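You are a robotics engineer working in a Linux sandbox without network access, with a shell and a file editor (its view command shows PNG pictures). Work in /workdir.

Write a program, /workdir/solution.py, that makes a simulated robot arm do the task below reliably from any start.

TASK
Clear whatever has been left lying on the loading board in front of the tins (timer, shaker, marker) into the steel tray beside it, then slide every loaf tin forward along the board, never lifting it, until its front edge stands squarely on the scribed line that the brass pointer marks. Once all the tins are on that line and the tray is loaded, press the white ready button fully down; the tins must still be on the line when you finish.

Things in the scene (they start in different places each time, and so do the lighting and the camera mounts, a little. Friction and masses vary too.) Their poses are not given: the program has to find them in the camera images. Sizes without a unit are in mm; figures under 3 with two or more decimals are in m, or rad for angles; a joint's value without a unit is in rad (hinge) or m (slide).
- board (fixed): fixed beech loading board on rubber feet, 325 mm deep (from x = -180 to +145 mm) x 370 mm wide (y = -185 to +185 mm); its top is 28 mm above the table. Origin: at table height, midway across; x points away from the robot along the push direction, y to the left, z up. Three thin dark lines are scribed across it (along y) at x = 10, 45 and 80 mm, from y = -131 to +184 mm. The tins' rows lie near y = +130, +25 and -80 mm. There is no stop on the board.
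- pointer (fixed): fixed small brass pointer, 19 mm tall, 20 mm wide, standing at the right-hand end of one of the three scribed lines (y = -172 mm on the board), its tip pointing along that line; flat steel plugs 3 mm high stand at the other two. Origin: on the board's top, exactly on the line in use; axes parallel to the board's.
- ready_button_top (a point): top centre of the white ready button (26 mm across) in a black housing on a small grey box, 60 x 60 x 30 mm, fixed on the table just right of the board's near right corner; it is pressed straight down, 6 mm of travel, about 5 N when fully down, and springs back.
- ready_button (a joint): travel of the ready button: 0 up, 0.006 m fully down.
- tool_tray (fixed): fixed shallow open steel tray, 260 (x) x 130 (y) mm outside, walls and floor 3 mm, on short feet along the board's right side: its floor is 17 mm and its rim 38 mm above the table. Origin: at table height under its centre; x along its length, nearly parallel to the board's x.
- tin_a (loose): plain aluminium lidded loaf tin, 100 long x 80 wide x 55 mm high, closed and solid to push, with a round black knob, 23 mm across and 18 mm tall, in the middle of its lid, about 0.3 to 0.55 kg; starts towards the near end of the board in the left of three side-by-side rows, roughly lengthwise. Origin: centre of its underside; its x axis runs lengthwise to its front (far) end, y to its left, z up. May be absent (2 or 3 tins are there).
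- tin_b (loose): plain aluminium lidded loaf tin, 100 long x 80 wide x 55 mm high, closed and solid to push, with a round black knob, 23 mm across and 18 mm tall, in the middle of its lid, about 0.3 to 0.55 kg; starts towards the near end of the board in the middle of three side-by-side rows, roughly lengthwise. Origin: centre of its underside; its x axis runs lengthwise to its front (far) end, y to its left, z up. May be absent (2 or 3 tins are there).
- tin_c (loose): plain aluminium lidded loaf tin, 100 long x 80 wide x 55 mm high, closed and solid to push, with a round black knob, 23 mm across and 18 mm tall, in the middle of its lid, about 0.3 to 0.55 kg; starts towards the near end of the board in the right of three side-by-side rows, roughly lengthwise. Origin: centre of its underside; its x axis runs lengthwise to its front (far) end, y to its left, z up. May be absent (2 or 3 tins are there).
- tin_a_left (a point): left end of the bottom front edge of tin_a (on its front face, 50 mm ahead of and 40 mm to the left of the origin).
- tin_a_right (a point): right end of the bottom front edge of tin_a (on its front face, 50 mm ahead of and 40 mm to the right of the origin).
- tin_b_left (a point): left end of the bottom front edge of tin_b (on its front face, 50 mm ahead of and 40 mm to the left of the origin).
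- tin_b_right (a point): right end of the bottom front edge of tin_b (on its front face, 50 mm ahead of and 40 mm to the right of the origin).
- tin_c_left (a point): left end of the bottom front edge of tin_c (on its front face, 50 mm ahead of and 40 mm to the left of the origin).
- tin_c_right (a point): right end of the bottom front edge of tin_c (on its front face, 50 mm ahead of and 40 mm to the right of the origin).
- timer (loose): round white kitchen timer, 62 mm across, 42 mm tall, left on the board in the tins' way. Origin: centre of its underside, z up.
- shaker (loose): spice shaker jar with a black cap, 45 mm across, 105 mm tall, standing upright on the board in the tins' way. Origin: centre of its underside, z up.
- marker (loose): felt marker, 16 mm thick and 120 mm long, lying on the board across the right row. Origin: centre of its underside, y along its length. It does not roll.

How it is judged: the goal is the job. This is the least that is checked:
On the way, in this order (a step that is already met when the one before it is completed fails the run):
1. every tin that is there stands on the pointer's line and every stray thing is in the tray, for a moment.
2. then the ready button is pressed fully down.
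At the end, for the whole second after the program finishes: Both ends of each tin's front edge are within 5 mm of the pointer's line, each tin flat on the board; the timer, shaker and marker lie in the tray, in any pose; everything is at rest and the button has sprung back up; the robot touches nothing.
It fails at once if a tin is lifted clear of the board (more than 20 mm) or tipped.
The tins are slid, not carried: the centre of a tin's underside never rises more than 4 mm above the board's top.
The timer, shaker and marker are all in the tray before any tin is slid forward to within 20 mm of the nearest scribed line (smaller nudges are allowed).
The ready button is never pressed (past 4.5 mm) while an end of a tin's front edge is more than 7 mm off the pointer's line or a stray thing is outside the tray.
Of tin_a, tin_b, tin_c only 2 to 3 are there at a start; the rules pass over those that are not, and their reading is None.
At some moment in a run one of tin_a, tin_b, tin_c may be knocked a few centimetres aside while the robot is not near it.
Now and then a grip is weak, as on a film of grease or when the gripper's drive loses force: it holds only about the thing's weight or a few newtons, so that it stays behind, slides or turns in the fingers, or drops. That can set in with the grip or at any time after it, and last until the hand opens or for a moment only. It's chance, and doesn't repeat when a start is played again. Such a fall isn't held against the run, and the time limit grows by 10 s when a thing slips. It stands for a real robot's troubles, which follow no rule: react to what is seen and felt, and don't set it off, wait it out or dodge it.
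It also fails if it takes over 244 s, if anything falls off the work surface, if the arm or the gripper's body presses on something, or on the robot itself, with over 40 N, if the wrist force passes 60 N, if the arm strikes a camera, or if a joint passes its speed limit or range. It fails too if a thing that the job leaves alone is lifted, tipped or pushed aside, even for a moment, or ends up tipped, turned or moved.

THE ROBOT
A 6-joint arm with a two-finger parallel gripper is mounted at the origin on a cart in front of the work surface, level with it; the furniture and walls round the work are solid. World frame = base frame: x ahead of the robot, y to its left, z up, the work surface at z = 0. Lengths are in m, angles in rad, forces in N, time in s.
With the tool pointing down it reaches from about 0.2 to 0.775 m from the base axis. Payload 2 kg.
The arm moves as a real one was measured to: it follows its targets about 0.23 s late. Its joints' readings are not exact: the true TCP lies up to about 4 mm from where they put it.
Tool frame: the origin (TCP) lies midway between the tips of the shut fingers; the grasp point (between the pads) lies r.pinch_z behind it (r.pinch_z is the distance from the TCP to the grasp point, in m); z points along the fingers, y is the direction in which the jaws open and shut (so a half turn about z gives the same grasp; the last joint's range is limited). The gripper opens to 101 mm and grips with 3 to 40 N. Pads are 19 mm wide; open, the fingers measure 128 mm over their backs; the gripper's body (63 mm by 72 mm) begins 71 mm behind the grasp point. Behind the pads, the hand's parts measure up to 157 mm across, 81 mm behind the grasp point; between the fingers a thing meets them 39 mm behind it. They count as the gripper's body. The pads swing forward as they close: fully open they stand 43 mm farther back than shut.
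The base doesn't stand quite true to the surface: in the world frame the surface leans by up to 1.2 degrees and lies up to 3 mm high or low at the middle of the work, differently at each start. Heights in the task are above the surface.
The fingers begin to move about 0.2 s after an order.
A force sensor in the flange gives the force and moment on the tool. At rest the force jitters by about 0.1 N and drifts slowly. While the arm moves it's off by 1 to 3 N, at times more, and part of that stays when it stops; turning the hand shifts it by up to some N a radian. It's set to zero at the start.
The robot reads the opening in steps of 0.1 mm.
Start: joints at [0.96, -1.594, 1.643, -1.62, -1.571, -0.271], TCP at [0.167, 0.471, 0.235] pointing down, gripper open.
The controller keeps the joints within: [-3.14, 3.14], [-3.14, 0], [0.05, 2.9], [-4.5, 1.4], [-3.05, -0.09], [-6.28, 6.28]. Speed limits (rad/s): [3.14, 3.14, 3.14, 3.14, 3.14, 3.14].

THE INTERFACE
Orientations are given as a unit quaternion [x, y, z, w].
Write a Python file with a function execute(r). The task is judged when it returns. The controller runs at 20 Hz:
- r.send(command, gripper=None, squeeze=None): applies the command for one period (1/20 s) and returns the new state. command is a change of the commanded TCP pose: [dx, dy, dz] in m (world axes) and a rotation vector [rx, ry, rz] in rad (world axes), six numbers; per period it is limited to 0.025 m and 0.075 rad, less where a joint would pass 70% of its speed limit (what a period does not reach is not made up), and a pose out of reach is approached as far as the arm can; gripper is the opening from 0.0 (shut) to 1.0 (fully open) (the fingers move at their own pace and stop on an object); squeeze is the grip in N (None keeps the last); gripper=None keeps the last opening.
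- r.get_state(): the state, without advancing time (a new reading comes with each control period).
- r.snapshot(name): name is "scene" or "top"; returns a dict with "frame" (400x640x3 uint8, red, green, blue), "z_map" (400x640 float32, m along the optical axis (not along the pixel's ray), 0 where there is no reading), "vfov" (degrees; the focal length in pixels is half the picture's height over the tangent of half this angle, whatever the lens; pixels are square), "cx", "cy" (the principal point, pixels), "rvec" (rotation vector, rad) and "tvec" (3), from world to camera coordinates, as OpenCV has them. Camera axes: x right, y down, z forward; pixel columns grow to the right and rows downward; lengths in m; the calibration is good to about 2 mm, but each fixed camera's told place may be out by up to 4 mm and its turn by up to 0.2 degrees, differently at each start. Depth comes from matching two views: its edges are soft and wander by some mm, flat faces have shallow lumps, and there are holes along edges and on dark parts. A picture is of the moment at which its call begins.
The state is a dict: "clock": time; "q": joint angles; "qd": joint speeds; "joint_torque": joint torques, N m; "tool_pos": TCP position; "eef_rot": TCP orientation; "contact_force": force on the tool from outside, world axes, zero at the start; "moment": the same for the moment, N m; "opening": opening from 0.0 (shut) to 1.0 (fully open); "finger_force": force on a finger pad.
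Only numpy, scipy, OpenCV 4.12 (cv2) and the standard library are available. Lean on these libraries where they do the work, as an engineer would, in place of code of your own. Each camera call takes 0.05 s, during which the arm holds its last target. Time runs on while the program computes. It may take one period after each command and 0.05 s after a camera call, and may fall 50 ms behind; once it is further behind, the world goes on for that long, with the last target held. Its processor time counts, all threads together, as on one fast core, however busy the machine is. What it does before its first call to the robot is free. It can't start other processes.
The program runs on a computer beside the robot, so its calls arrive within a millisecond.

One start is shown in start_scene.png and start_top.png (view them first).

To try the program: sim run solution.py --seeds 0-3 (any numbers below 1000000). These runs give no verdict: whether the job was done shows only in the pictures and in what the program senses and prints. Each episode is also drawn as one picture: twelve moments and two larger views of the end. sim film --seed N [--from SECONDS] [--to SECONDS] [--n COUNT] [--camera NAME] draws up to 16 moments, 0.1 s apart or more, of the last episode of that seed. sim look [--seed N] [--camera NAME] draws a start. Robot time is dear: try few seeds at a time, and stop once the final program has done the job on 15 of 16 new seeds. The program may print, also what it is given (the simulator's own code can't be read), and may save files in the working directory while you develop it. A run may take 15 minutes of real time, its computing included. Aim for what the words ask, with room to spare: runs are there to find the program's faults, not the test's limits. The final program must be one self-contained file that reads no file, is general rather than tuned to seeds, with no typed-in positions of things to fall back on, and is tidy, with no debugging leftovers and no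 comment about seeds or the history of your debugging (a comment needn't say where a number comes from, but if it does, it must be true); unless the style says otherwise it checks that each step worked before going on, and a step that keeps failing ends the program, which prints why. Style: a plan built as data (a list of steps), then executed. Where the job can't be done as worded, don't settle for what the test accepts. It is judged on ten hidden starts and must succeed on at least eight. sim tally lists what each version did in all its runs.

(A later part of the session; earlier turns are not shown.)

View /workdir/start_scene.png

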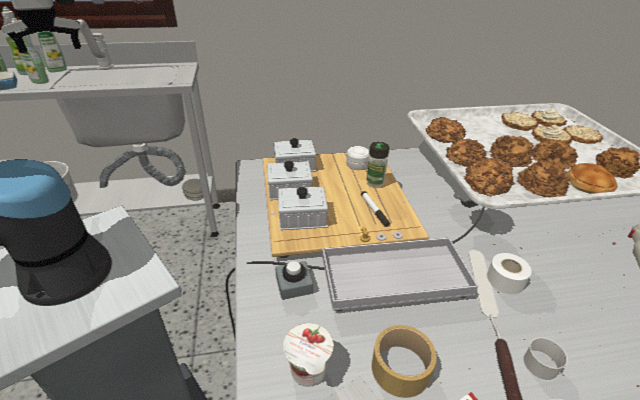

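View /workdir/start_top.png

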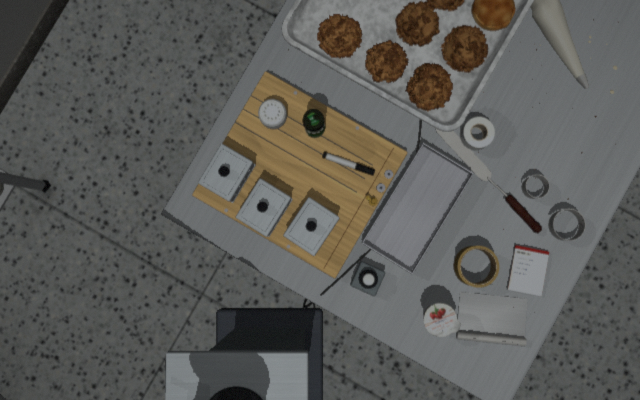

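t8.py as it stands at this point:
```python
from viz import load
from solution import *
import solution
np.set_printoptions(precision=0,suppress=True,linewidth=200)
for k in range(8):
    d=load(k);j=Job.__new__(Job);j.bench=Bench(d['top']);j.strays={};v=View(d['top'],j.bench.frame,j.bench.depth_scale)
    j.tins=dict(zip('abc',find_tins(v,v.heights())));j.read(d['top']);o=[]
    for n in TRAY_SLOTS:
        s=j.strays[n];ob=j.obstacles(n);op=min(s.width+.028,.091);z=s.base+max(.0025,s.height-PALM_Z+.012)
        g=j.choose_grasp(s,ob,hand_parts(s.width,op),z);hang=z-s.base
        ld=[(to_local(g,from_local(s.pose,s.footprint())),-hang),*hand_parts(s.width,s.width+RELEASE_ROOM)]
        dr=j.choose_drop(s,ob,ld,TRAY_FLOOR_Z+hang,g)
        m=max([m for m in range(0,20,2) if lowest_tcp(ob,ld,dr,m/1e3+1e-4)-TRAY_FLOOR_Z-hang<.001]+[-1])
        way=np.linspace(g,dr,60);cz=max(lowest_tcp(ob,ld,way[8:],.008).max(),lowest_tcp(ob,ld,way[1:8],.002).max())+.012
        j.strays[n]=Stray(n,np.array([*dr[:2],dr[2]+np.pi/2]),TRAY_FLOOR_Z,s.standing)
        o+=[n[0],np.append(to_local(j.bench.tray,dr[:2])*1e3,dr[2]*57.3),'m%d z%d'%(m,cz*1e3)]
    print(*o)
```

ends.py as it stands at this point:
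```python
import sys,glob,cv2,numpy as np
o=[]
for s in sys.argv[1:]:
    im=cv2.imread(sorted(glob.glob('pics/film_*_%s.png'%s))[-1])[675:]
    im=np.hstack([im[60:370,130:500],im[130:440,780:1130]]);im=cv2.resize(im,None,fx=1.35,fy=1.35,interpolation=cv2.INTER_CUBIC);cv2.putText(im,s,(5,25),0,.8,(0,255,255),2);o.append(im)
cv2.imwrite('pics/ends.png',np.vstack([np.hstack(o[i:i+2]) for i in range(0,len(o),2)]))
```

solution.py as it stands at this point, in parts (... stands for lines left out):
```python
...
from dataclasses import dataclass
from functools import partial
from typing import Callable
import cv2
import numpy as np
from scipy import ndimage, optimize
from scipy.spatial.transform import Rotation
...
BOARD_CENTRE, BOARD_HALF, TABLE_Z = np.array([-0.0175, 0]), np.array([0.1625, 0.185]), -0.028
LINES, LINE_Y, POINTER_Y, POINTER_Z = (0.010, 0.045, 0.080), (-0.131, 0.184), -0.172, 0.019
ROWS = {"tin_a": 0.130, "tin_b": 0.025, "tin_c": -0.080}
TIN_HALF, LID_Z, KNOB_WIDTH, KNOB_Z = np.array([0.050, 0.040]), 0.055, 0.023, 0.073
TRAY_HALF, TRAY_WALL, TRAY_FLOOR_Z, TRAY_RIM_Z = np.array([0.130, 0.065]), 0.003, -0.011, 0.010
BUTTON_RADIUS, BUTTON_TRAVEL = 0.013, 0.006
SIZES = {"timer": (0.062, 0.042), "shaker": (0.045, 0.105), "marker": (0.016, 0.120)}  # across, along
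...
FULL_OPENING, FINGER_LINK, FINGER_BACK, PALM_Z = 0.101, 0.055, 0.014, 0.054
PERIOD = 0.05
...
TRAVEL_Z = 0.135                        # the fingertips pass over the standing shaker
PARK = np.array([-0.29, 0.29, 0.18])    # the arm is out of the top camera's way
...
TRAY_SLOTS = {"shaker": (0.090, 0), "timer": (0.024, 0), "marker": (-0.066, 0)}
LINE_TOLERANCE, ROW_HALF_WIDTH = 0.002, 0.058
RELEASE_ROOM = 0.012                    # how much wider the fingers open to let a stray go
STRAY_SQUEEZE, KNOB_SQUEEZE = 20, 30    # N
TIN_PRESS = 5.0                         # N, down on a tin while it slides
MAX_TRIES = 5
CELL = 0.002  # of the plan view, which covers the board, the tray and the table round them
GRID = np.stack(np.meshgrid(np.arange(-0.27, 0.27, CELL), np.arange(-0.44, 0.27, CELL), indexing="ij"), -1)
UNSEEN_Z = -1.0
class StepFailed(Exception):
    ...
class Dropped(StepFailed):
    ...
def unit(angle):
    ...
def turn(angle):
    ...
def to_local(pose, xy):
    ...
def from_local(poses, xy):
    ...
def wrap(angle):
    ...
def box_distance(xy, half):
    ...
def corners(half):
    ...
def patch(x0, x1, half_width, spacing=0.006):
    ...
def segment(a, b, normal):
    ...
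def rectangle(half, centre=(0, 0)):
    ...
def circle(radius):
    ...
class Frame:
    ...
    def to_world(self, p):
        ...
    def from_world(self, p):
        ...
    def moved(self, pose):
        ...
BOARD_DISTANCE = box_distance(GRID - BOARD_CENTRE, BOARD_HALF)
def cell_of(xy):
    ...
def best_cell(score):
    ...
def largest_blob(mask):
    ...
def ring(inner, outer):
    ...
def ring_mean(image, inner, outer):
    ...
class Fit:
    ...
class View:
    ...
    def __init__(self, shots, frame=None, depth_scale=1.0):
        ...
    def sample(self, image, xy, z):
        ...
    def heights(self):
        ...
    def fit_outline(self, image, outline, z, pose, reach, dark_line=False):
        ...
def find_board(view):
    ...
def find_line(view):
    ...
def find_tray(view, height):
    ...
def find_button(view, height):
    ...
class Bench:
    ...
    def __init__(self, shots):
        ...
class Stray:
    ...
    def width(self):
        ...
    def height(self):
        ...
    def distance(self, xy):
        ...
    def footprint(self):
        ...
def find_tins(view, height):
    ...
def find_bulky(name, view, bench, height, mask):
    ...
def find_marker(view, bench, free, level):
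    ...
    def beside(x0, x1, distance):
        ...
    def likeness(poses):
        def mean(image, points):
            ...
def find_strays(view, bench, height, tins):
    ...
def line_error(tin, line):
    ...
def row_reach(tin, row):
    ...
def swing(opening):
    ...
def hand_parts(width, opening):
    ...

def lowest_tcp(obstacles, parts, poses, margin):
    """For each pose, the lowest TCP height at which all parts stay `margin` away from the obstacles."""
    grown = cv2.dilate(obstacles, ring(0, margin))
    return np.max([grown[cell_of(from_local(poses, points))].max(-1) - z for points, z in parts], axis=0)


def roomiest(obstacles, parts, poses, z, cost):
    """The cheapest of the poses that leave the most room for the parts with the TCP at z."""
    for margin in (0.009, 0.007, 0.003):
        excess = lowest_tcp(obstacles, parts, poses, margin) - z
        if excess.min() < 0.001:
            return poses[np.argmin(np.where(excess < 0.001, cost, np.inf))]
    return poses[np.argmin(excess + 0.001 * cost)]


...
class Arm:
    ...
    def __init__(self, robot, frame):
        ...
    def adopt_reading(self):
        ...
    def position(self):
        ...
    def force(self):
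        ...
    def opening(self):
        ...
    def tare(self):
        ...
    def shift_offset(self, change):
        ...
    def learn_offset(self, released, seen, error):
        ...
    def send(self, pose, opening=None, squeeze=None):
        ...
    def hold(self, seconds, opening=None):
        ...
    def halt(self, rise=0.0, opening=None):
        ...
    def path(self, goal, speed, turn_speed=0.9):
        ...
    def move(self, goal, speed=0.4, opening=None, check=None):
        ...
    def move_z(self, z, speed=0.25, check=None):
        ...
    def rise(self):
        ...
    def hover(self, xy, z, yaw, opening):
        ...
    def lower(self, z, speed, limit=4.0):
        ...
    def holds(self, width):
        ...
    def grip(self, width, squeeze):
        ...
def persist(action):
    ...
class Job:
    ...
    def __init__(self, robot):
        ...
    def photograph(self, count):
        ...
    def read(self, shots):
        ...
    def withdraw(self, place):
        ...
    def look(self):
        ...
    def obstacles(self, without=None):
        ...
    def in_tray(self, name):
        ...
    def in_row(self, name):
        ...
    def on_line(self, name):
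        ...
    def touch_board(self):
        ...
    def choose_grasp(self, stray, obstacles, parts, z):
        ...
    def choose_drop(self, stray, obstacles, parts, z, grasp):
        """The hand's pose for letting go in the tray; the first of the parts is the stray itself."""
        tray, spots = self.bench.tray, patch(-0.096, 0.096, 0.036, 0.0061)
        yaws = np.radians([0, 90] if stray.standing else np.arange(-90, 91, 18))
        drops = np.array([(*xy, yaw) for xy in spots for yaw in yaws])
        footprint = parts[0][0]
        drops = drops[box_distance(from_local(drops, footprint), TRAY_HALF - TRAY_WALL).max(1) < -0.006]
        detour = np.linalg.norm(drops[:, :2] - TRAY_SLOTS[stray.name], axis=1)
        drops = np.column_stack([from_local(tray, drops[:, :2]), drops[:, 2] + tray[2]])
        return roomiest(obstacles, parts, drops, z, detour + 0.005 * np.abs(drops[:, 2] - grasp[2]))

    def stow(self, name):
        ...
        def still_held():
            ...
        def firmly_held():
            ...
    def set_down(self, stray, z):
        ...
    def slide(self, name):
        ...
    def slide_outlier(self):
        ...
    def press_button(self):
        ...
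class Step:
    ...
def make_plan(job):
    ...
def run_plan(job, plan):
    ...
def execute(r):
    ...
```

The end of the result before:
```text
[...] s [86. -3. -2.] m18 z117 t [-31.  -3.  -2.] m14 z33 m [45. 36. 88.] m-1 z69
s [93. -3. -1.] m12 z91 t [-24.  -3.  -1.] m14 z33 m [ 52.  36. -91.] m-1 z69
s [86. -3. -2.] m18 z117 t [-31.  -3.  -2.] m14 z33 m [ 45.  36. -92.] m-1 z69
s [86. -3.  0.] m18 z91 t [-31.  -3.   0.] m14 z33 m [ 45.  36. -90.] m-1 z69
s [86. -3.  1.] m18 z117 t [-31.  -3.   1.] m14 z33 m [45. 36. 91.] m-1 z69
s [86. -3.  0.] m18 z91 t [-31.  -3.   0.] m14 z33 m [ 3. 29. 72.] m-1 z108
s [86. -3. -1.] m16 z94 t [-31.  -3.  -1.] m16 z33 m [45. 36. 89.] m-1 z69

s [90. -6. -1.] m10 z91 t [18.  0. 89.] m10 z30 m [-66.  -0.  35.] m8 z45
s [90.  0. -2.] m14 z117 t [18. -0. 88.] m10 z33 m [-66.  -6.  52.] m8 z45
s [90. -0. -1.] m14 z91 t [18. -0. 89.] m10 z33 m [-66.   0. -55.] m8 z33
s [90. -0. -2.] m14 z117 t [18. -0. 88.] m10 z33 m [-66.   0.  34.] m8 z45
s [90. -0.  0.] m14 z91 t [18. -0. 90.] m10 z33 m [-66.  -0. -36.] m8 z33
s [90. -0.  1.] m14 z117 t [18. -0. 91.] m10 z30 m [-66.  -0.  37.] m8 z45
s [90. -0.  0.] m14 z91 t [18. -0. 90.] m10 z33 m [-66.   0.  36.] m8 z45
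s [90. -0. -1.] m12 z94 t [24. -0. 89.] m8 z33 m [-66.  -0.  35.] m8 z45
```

```bash
cd /workdir; python3 - <<'E'
s=open('solution.py').read()
def rep(a,b):
    global s
    assert s.count(a)==1,a
    s=s.replace(a,b)
rep("def roomiest(obstacles, parts, poses, z, cost):","def roomiest(obstacles, parts, poses, z, cost, margins=(0.015, 0.011, 0.007, 0.003)):")
rep("for margin in (0.009, 0.007, 0.003):","for margin in margins:")
a=s.index("        footprint = parts[0][0]");b=s.index("    def stow(")
s=s[:a]+'''        wall_gap = -box_distance(from_local(drops, parts[0][0]), TRAY_HALF - TRAY_WALL).max(1)
        cost = np.linalg.norm(drops[:, :2] - TRAY_SLOTS[stray.name], axis=1) + 3 * np.maximum(0.014 - wall_gap, 0)
        drops = np.column_stack([from_local(tray, drops[:, :2]), drops[:, 2] + tray[2]])
        cost += 0.005 * np.abs(drops[:, 2] - grasp[2])
        inside = wall_gap > 0.006
        return roomiest(obstacles, parts, drops[inside], z, cost[inside], margins=(0.009, 0.007, 0.003))

'''+s[b:]
open('solution.py','w').write(s)
E
python3 t8.py; awk 'length>120' solution.py; md5sum solution.py; sim run solution.py --seeds 200-205
```

```bash
cd /workdir; python3 ends.py 200 201 202 203 204 205
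```

View /workdir/pics/ends.png

```text
s [90. -6. -1.] m10 z91 t [18.  0. 89.] m10 z30 m [-60.  -6.  53.] m10 z45
s [90.  0. -2.] m14 z117 t [18. -0. 88.] m10 z33 m [-60.  -6.  52.] m12 z45
s [90. -0. -1.] m14 z91 t [18. -0. 89.] m10 z33 m [-60.   6. -55.] m12 z33
s [90. -0. -2.] m14 z117 t [18. -0. 88.] m10 z33 m [-60.   6. -56.] m10 z33
s [90. -0.  0.] m14 z91 t [18. -0. 90.] m10 z33 m [-60.   6. -54.] m12 z33
s [90. -0.  1.] m14 z117 t [18. -0. 91.] m10 z30 m [-60.  -6.  55.] m10 z45
s [90. -0.  0.] m14 z91 t [18. -0. 90.] m10 z33 m [-60.  -6.  54.] m12 z45
s [90. -0. -1.] m12 z94 t [24. -0. 89.] m8 z33 m [-60.   0.  53.] m10 z45
199b76b90a7c01037c0ead447707f513  solution.py
seed 200: ran (101.26 s, 1.21 s of it while the program computed)
  peaks (forces smoothed over 0.04 s; joint_speed as a share of its limit): {'wrist_N': 19.51, 'joint_speed': 0.55}
  printed:
      0.4 s  feel the board's height
      8.4 s  put the shaker in the tray
     29.4 s  put the timer in the tray
     48.0 s  put the marker in the tray
     65.5 s  slide tin_b to the line
     78.3 s  slide tin_c to the line
     89.6 s  press the ready button
    Done. Tray loaded, button pressed; off the line by: tin_b 0.3 mm, tin_c 0.1 mm
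seed 201: ran (98.01 s, 1.21 s of it while the program computed)
  peaks (forces smoothed over 0.04 s; joint_speed as a share of its limit): {'wrist_N': 18.76, 'joint_speed': 0.54}
  printed:
      0.4 s  feel the board's height
      8.4 s  put the shaker in the tray
     29.2 s  put the timer in the tray
     47.7 s  put the marker in the tray
     65.8 s  get the tins into their rows
     76.9 s  slide tin_a to the line
     86.2 s  press the ready button
    Done. Tray loaded, button pressed; off the line by: tin_a 0.2 mm, tin_c 0.1 mm
seed 202: ran (113.27 s, 1.27 s of it while the program computed)
  peaks (forces smoothed over 0.04 s; joint_speed as a share of its limit): {'wrist_N': 17.91, 'joint_speed': 0.55}
  printed:
      0.4 s  feel the board's height
      9.1 s  put the shaker in the tray
     29.8 s  put the timer in the tray
     48.1 s  put the marker in the tray
     65.9 s  get the tins into their rows
     79.0 s  slide tin_b to the line
     90.0 s  slide tin_c to the line
    101.7 s  press the ready button
    Done. Tray loaded, button pressed; off the line by: tin_a 0.4 mm, tin_b 0.1 mm, tin_c 0.1 mm
seed 203: ran (116.26 s, 1.16 s of it while the program computed)
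  peaks (forces smoothed over 0.04 s; joint_speed as a share of its limit): {'wrist_N': 18.24, 'joint_speed': 0.54}
  printed:
      0.3 s  feel the board's height
      8.4 s  put the shaker in the tray
     27.9 s  put the timer in the tray
     47.1 s  put the marker in the tray
     65.7 s  get the tins into their rows
     80.4 s  slide tin_a to the line
     91.9 s  slide tin_b to the line
    103.7 s  press the ready button
    Done. Tray loaded, button pressed; off the line by: tin_a 0.6 mm, tin_b 0.2 mm, tin_c 0.0 mm
seed 204: ran (97.32 s, 1.17 s of it while the program computed)
  peaks (forces smoothed over 0.04 s; joint_speed as a share of its limit): {'wrist_N': 17.22, 'joint_speed': 0.54}
  printed:
      0.3 s  feel the board's height
      8.3 s  put the shaker in the tray
     27.8 s  put the timer in the tray
     47.4 s  put the marker in the tray
     65.0 s  slide tin_a to the line
     74.9 s  slide tin_c to the line
     85.5 s  press the ready button
    Done. Tray loaded, button pressed; off the line by: tin_a 0.3 mm, tin_c 0.2 mm
seed 205: ran (108.62 s, 1.27 s of it while the program computed)
  peaks (forces smoothed over 0.04 s; joint_speed as a share of its limit): {'wrist_N': 18.44, 'joint_speed': 0.54}
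  printed:
      0.4 s  feel the board's height
      9.0 s  put the shaker in the tray
     29.7 s  put the timer in the tray
     48.0 s  put the marker in the tray
     65.5 s  slide tin_a to the line
     75.4 s  slide tin_b to the line
     85.6 s  slide tin_c to the line
     95.9 s  press the ready button
    Done. Tray loaded, button pressed; off the line by: tin_a 0.2 mm, tin_b 1.0 mm, tin_c 0.4 mm
seed 200 drawn, picture: /workdir/pics/film_26_200.png
seed 201 drawn, picture: /workdir/pics/film_26_201.png
seed 202 drawn, picture: /workdir/pics/film_26_202.png
seed 203 drawn, picture: /workdir/pics/film_26_203.png
seed 204 drawn, picture: /workdir/pics/film_26_204.png
seed 205 drawn, picture: /workdir/pics/film_26_205.png
6 run
```

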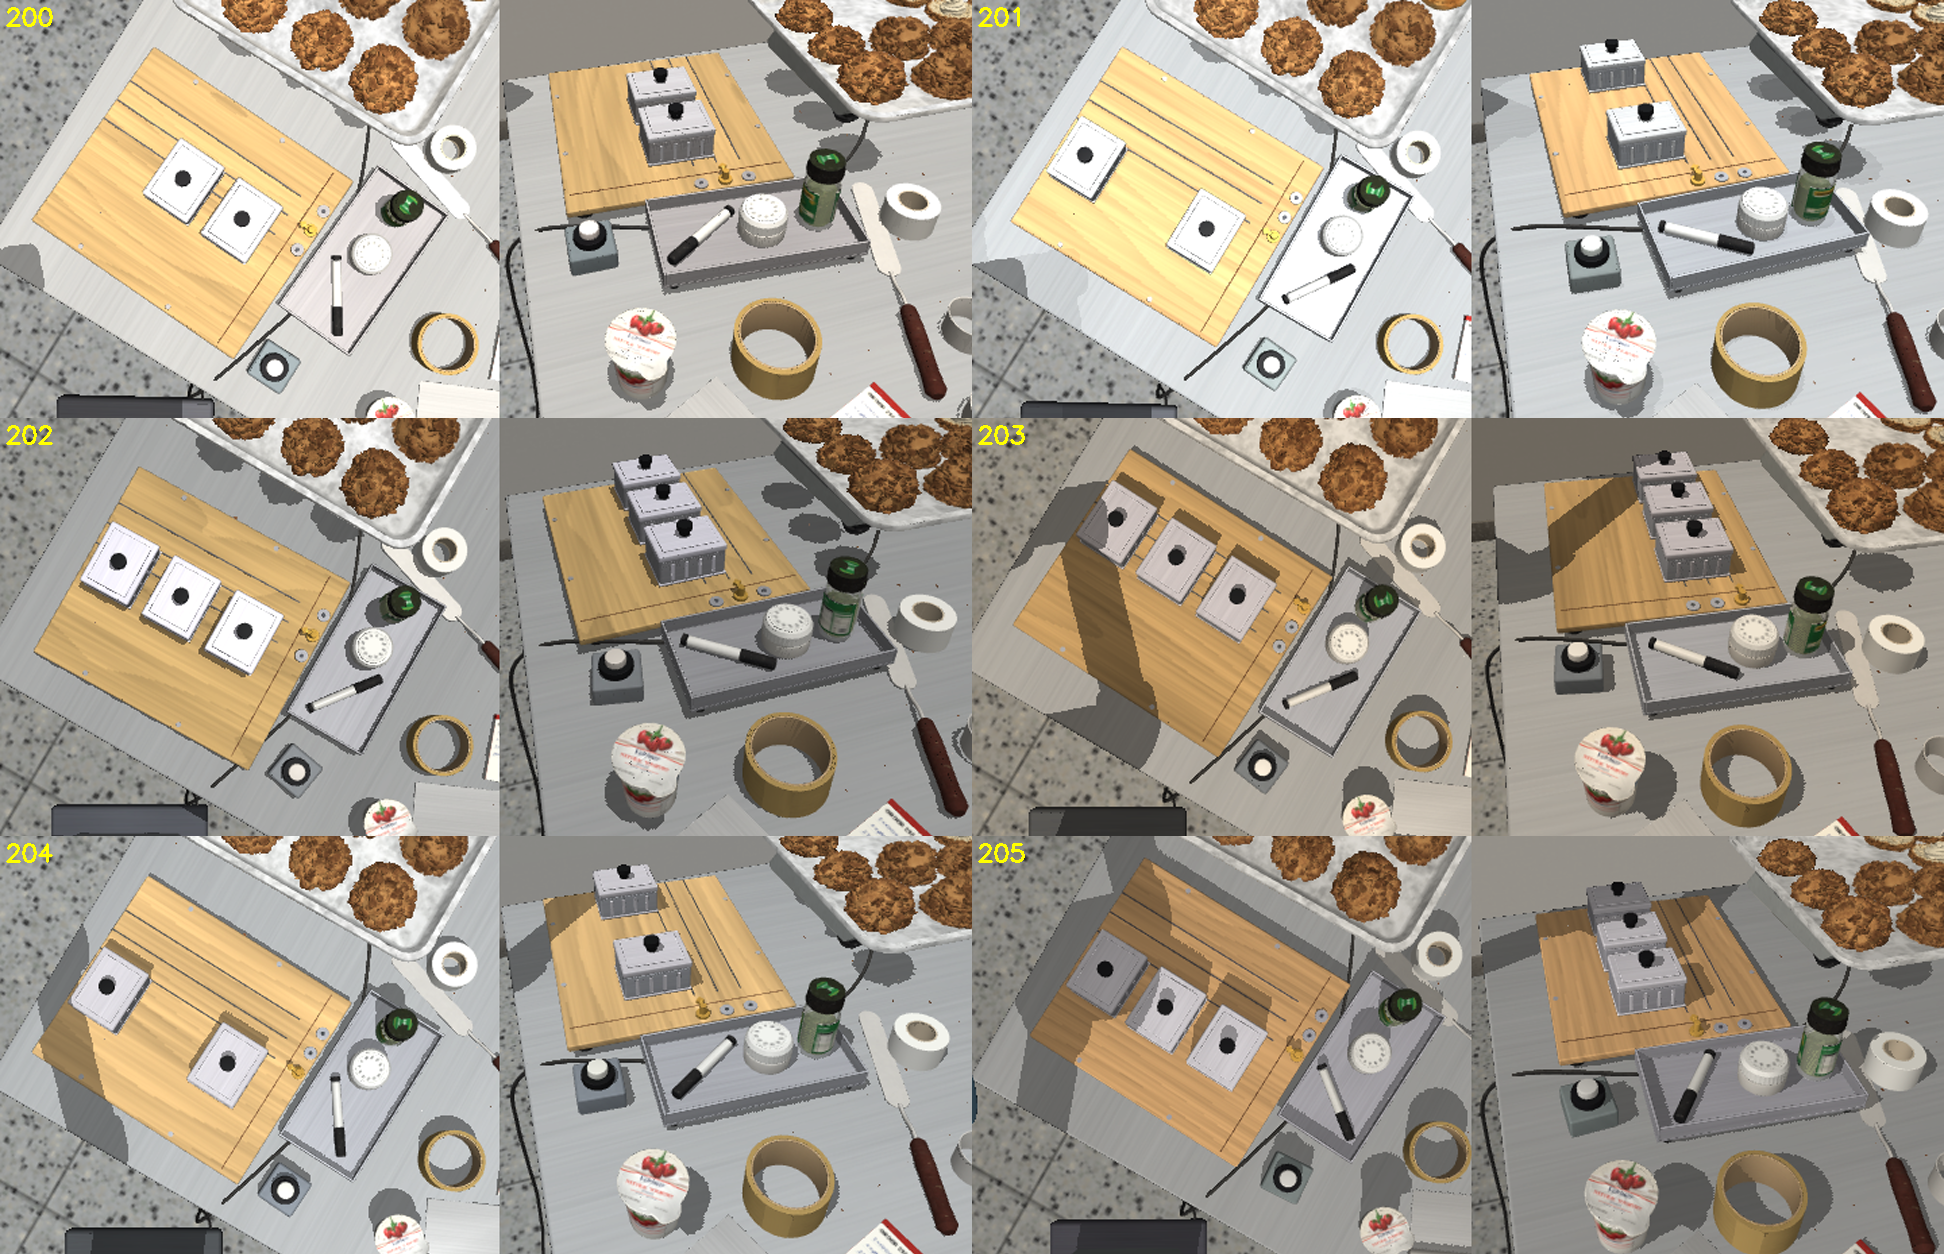

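```bash
cd /workdir; sim run solution.py --seeds 206-210 | grep -v drawn
```

```text
seed 206: ran (110.97 s, 1.62 s of it while the program computed)
  peaks (forces smoothed over 0.04 s; joint_speed as a share of its limit): {'wrist_N': 19.96, 'joint_speed': 0.54}
  printed:
      0.5 s  feel the board's height
      8.7 s  put the shaker in the tray
     29.6 s  put the timer in the tray
     48.2 s  put the marker in the tray
     66.4 s  get the tins into their rows
     79.0 s  slide tin_a to the line
     88.1 s  slide tin_c to the line
     98.7 s  press the ready button
    Done. Tray loaded, button pressed; off the line by: tin_a 0.1 mm, tin_b 0.5 mm, tin_c 0.2 mm
seed 207: ran (101.53 s, 1.18 s of it while the program computed)
  peaks (forces smoothed over 0.04 s; joint_speed as a share of its limit): {'wrist_N': 18.7, 'joint_speed': 0.57}
  printed:
      0.4 s  feel the board's height
      9.3 s  put the shaker in the tray
     28.8 s  put the timer in the tray
     48.1 s  put the marker in the tray
     66.0 s  get the tins into their rows
     79.2 s  slide tin_b to the line
     89.0 s  press the ready button
    Done. Tray loaded, button pressed; off the line by: tin_b 0.1 mm, tin_c 0.5 mm
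seed 208: ran (126.43 s, 1.78 s of it while the program computed)
  peaks (forces smoothed over 0.04 s; joint_speed as a share of its limit): {'wrist_N': 18.43, 'joint_speed': 0.53}
  printed:
      0.4 s  feel the board's height
      8.5 s  put the shaker in the tray
     28.0 s  put the timer in the tray
      failed: the grip on the timer is weak
     39.6 s  put the timer in the tray
     59.0 s  put the marker in the tray
     77.2 s  get the tins into their rows
     90.4 s  slide tin_b to the line
    102.2 s  slide tin_c to the line
    114.3 s  press the ready button
    Done. Tray loaded, button pressed; off the line by: tin_a 0.4 mm, tin_b 0.2 mm, tin_c 0.1 mm
seed 209: ran (129.62 s, 2.02 s of it while the program computed)
  peaks (forces smoothed over 0.04 s; joint_speed as a share of its limit): {'wrist_N': 22.89, 'joint_speed': 0.54}
  printed:
      0.5 s  feel the board's height
      8.3 s  put the shaker in the tray
      failed: the grip on the shaker is weak
     19.8 s  put the shaker in the tray
     38.8 s  put the timer in the tray
      failed: the timer slipped out of the fingers
     47.9 s  put the timer in the tray
     68.0 s  put the marker in the tray
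     85.4 s  slide tin_a to the line
     96.6 s  slide tin_b to the line
    106.4 s  slide tin_c to the line
    116.8 s  press the ready button
    Done. Tray loaded, button pressed; off the line by: tin_a 0.1 mm, tin_b 0.1 mm, tin_c 0.2 mm
seed 210: ran (125.19 s, 1.29 s of it while the program computed)
  peaks (forces smoothed over 0.04 s; joint_speed as a share of its limit): {'wrist_N': 21.12, 'joint_speed': 0.55}
  printed:
      0.4 s  feel the board's height
      8.4 s  put the shaker in the tray
     29.2 s  put the timer in the tray
     47.8 s  put the marker in the tray
     64.5 s  get the tins into their rows
     74.8 s  get the tins into their rows
     87.2 s  slide tin_b to the line
     99.8 s  slide tin_c to the line
    112.5 s  press the ready button
    Done. Tray loaded, button pressed; off the line by: tin_a 0.1 mm, tin_b 0.2 mm, tin_c 0.2 mm
5 run
```

```bash
cd /workdir; sim run solution.py --seeds 211-215 | grep -v drawn; python3 ends.py 206 207 208 209 210 211; cp pics/ends.png pics/ends1.png; python3 ends.py 212 213 214 215; sim tally; md5sum solution.py
```

View /workdir/pics/ends1.png

View /workdir/pics/ends.png

```text
seed 211: ran (111.02 s, 1.32 s of it while the program computed)
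  peaks (forces smoothed over 0.04 s; joint_speed as a share of its limit): {'wrist_N': 21.05, 'joint_speed': 0.55}
  printed:
      0.4 s  feel the board's height
      8.3 s  put the shaker in the tray
     27.9 s  put the timer in the tray
     46.8 s  put the marker in the tray
      failed: the grip on the marker is weak
     59.5 s  put the marker in the tray
     76.0 s  get the tins into their rows
     89.5 s  slide tin_a to the line
     98.7 s  press the ready button
    Done. Tray loaded, button pressed; off the line by: tin_a 0.3 mm, tin_b 0.7 mm
seed 212: ran (111.64 s, 1.14 s of it while the program computed)
  peaks (forces smoothed over 0.04 s; joint_speed as a share of its limit): {'wrist_N': 18.67, 'joint_speed': 0.56}
  printed:
      0.3 s  feel the board's height
      8.8 s  put the shaker in the tray
     29.4 s  put the timer in the tray
     47.8 s  put the marker in the tray
     64.8 s  slide tin_a to the line
     77.3 s  slide tin_b to the line
     88.0 s  slide tin_c to the line
     99.5 s  press the ready button
    Done. Tray loaded, button pressed; off the line by: tin_a 0.2 mm, tin_b 0.2 mm, tin_c 0.3 mm
seed 213: ran (101.58 s, 1.13 s of it while the program computed)
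  peaks (forces smoothed over 0.04 s; joint_speed as a share of its limit): {'wrist_N': 21.95, 'joint_speed': 0.55}
  printed:
      0.4 s  feel the board's height
      8.5 s  put the shaker in the tray
     27.8 s  put the timer in the tray
     46.7 s  put the marker in the tray
     64.5 s  slide tin_a to the line
     76.4 s  slide tin_c to the line
     88.7 s  press the ready button
    Done. Tray loaded, button pressed; off the line by: tin_a 0.2 mm, tin_c 0.1 mm
seed 214: ran (110.47 s, 1.47 s of it while the program computed)
  peaks (forces smoothed over 0.04 s; joint_speed as a share of its limit): {'wrist_N': 18.42, 'joint_speed': 0.57}
  printed:
      0.4 s  feel the board's height
      8.8 s  put the shaker in the tray
     28.5 s  put the timer in the tray
     48.0 s  put the marker in the tray
     65.1 s  slide tin_a to the line
     76.6 s  slide tin_b to the line
     86.1 s  slide tin_c to the line
     97.7 s  press the ready button
    Done. Tray loaded, button pressed; off the line by: tin_a 0.2 mm, tin_b 0.4 mm, tin_c 0.4 mm
seed 215: ran (116.1 s, 1.2 s of it while the program computed)
  peaks (forces smoothed over 0.04 s; joint_speed as a share of its limit): {'wrist_N': 19.37, 'joint_speed': 0.54}
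  printed:
      0.5 s  feel the board's height
      8.7 s  put the shaker in the tray
     28.2 s  put the timer in the tray
     47.5 s  put the marker in the tray
     65.0 s  get the tins into their rows
     79.2 s  slide tin_b to the line
     91.2 s  slide tin_c to the line
    103.9 s  press the ready button
    Done. Tray loaded, button pressed; off the line by: tin_a 0.2 mm, tin_b 0.1 mm, tin_c 0.0 mm
5 run
version 1, probe.py: 8 runs, on seeds 0-7; peak wrist force 0 N, highest fall 0 mm, largest shift of a thing to be left alone 0 mm
version 2, e1.py: 1 runs, on seeds 4; peak wrist force 48 N, highest fall 0 mm, largest shift of a thing to be left alone 0 mm
version 3, logged.py: 2 runs, on seeds 0-1; peak wrist force 27 N, highest fall 0 mm, largest shift of a thing to be left alone 0 mm
version 4, dropped.py: 3 runs, on seeds 2-4; peak wrist force 48 N, highest fall 29 mm, largest shift of a thing to be left alone 0 mm
version 5, dropped.py: 2 runs, on seeds 10-11; peak wrist force 23 N, highest fall 39 mm, largest shift of a thing to be left alone 0 mm
version 6, solution.py: 4 runs, on seeds 100-103; peak wrist force 23 N, highest fall 20 mm, largest shift of a thing to be left alone 0 mm
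version 7, solution.py as it stands: 16 runs, on seeds 200-215; peak wrist force 23 N, highest fall 13 mm, largest shift of a thing to be left alone 0 mm
199b76b90a7c01037c0ead447707f513  solution.py
```

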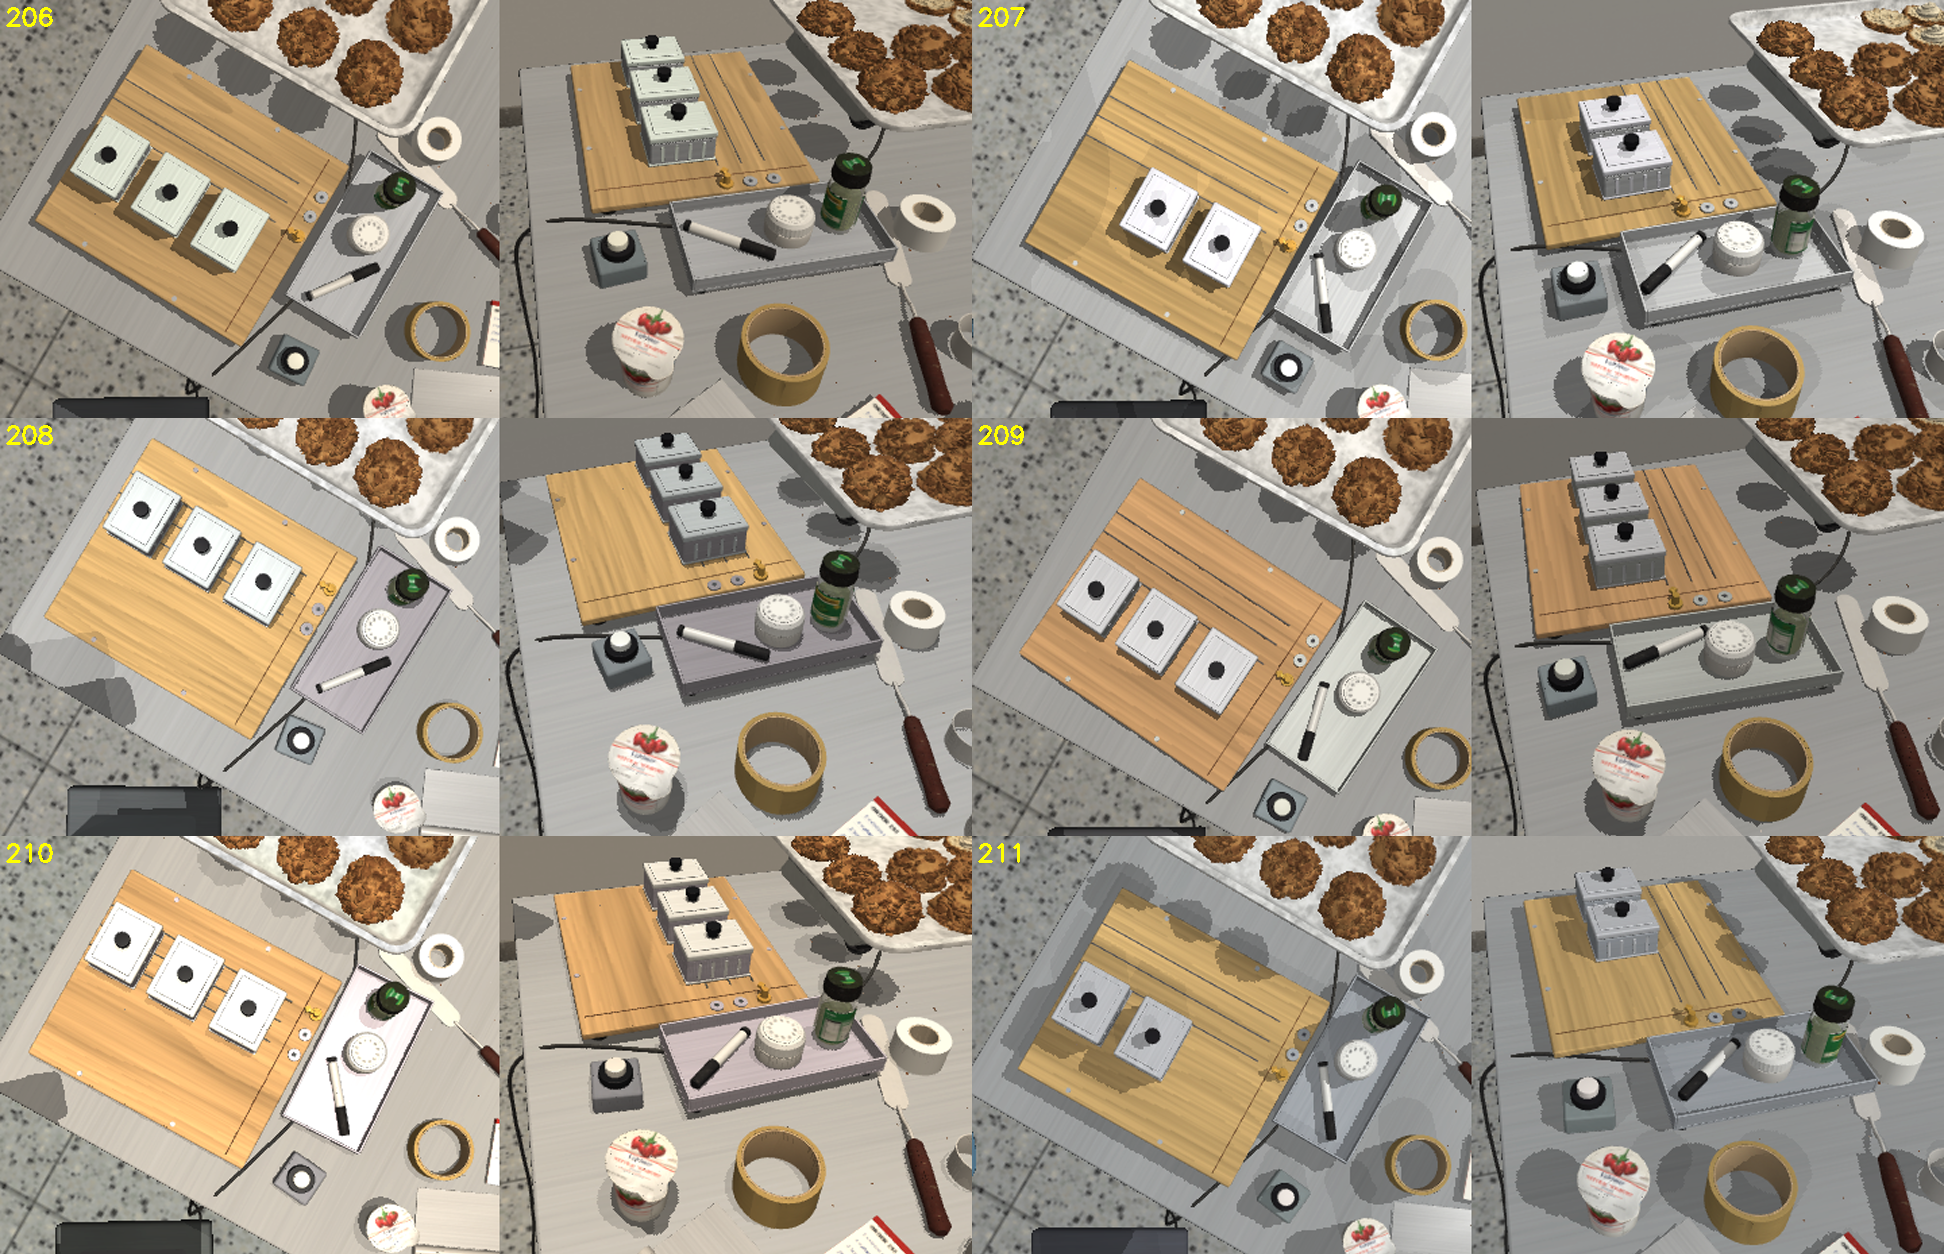

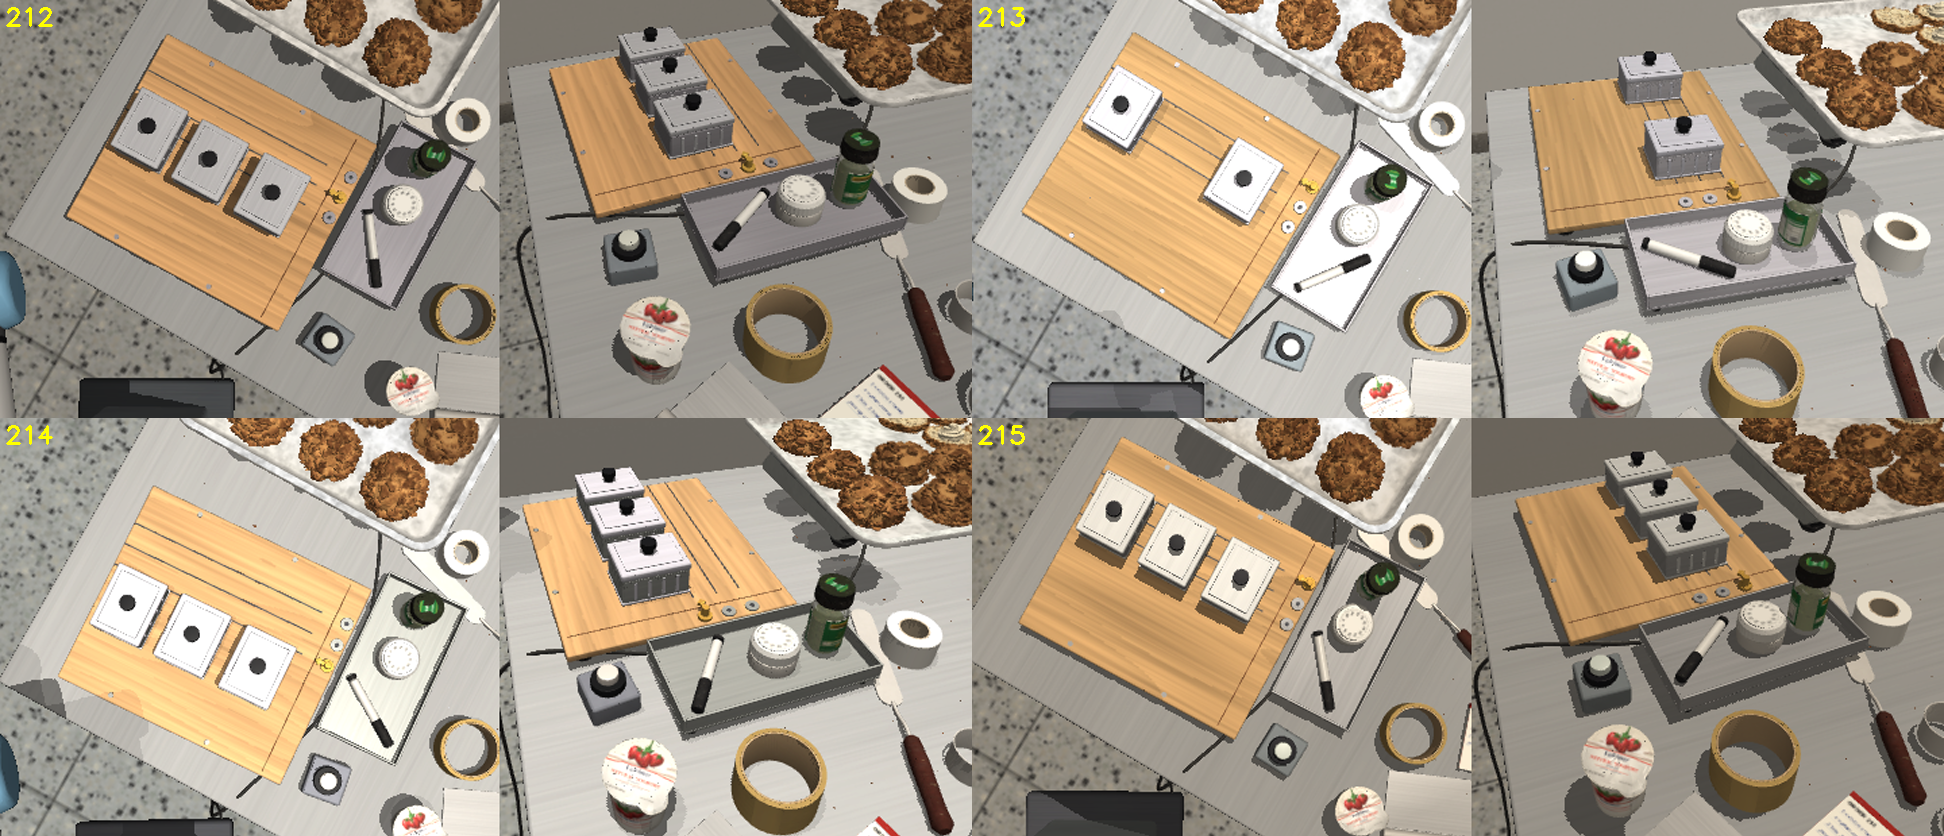

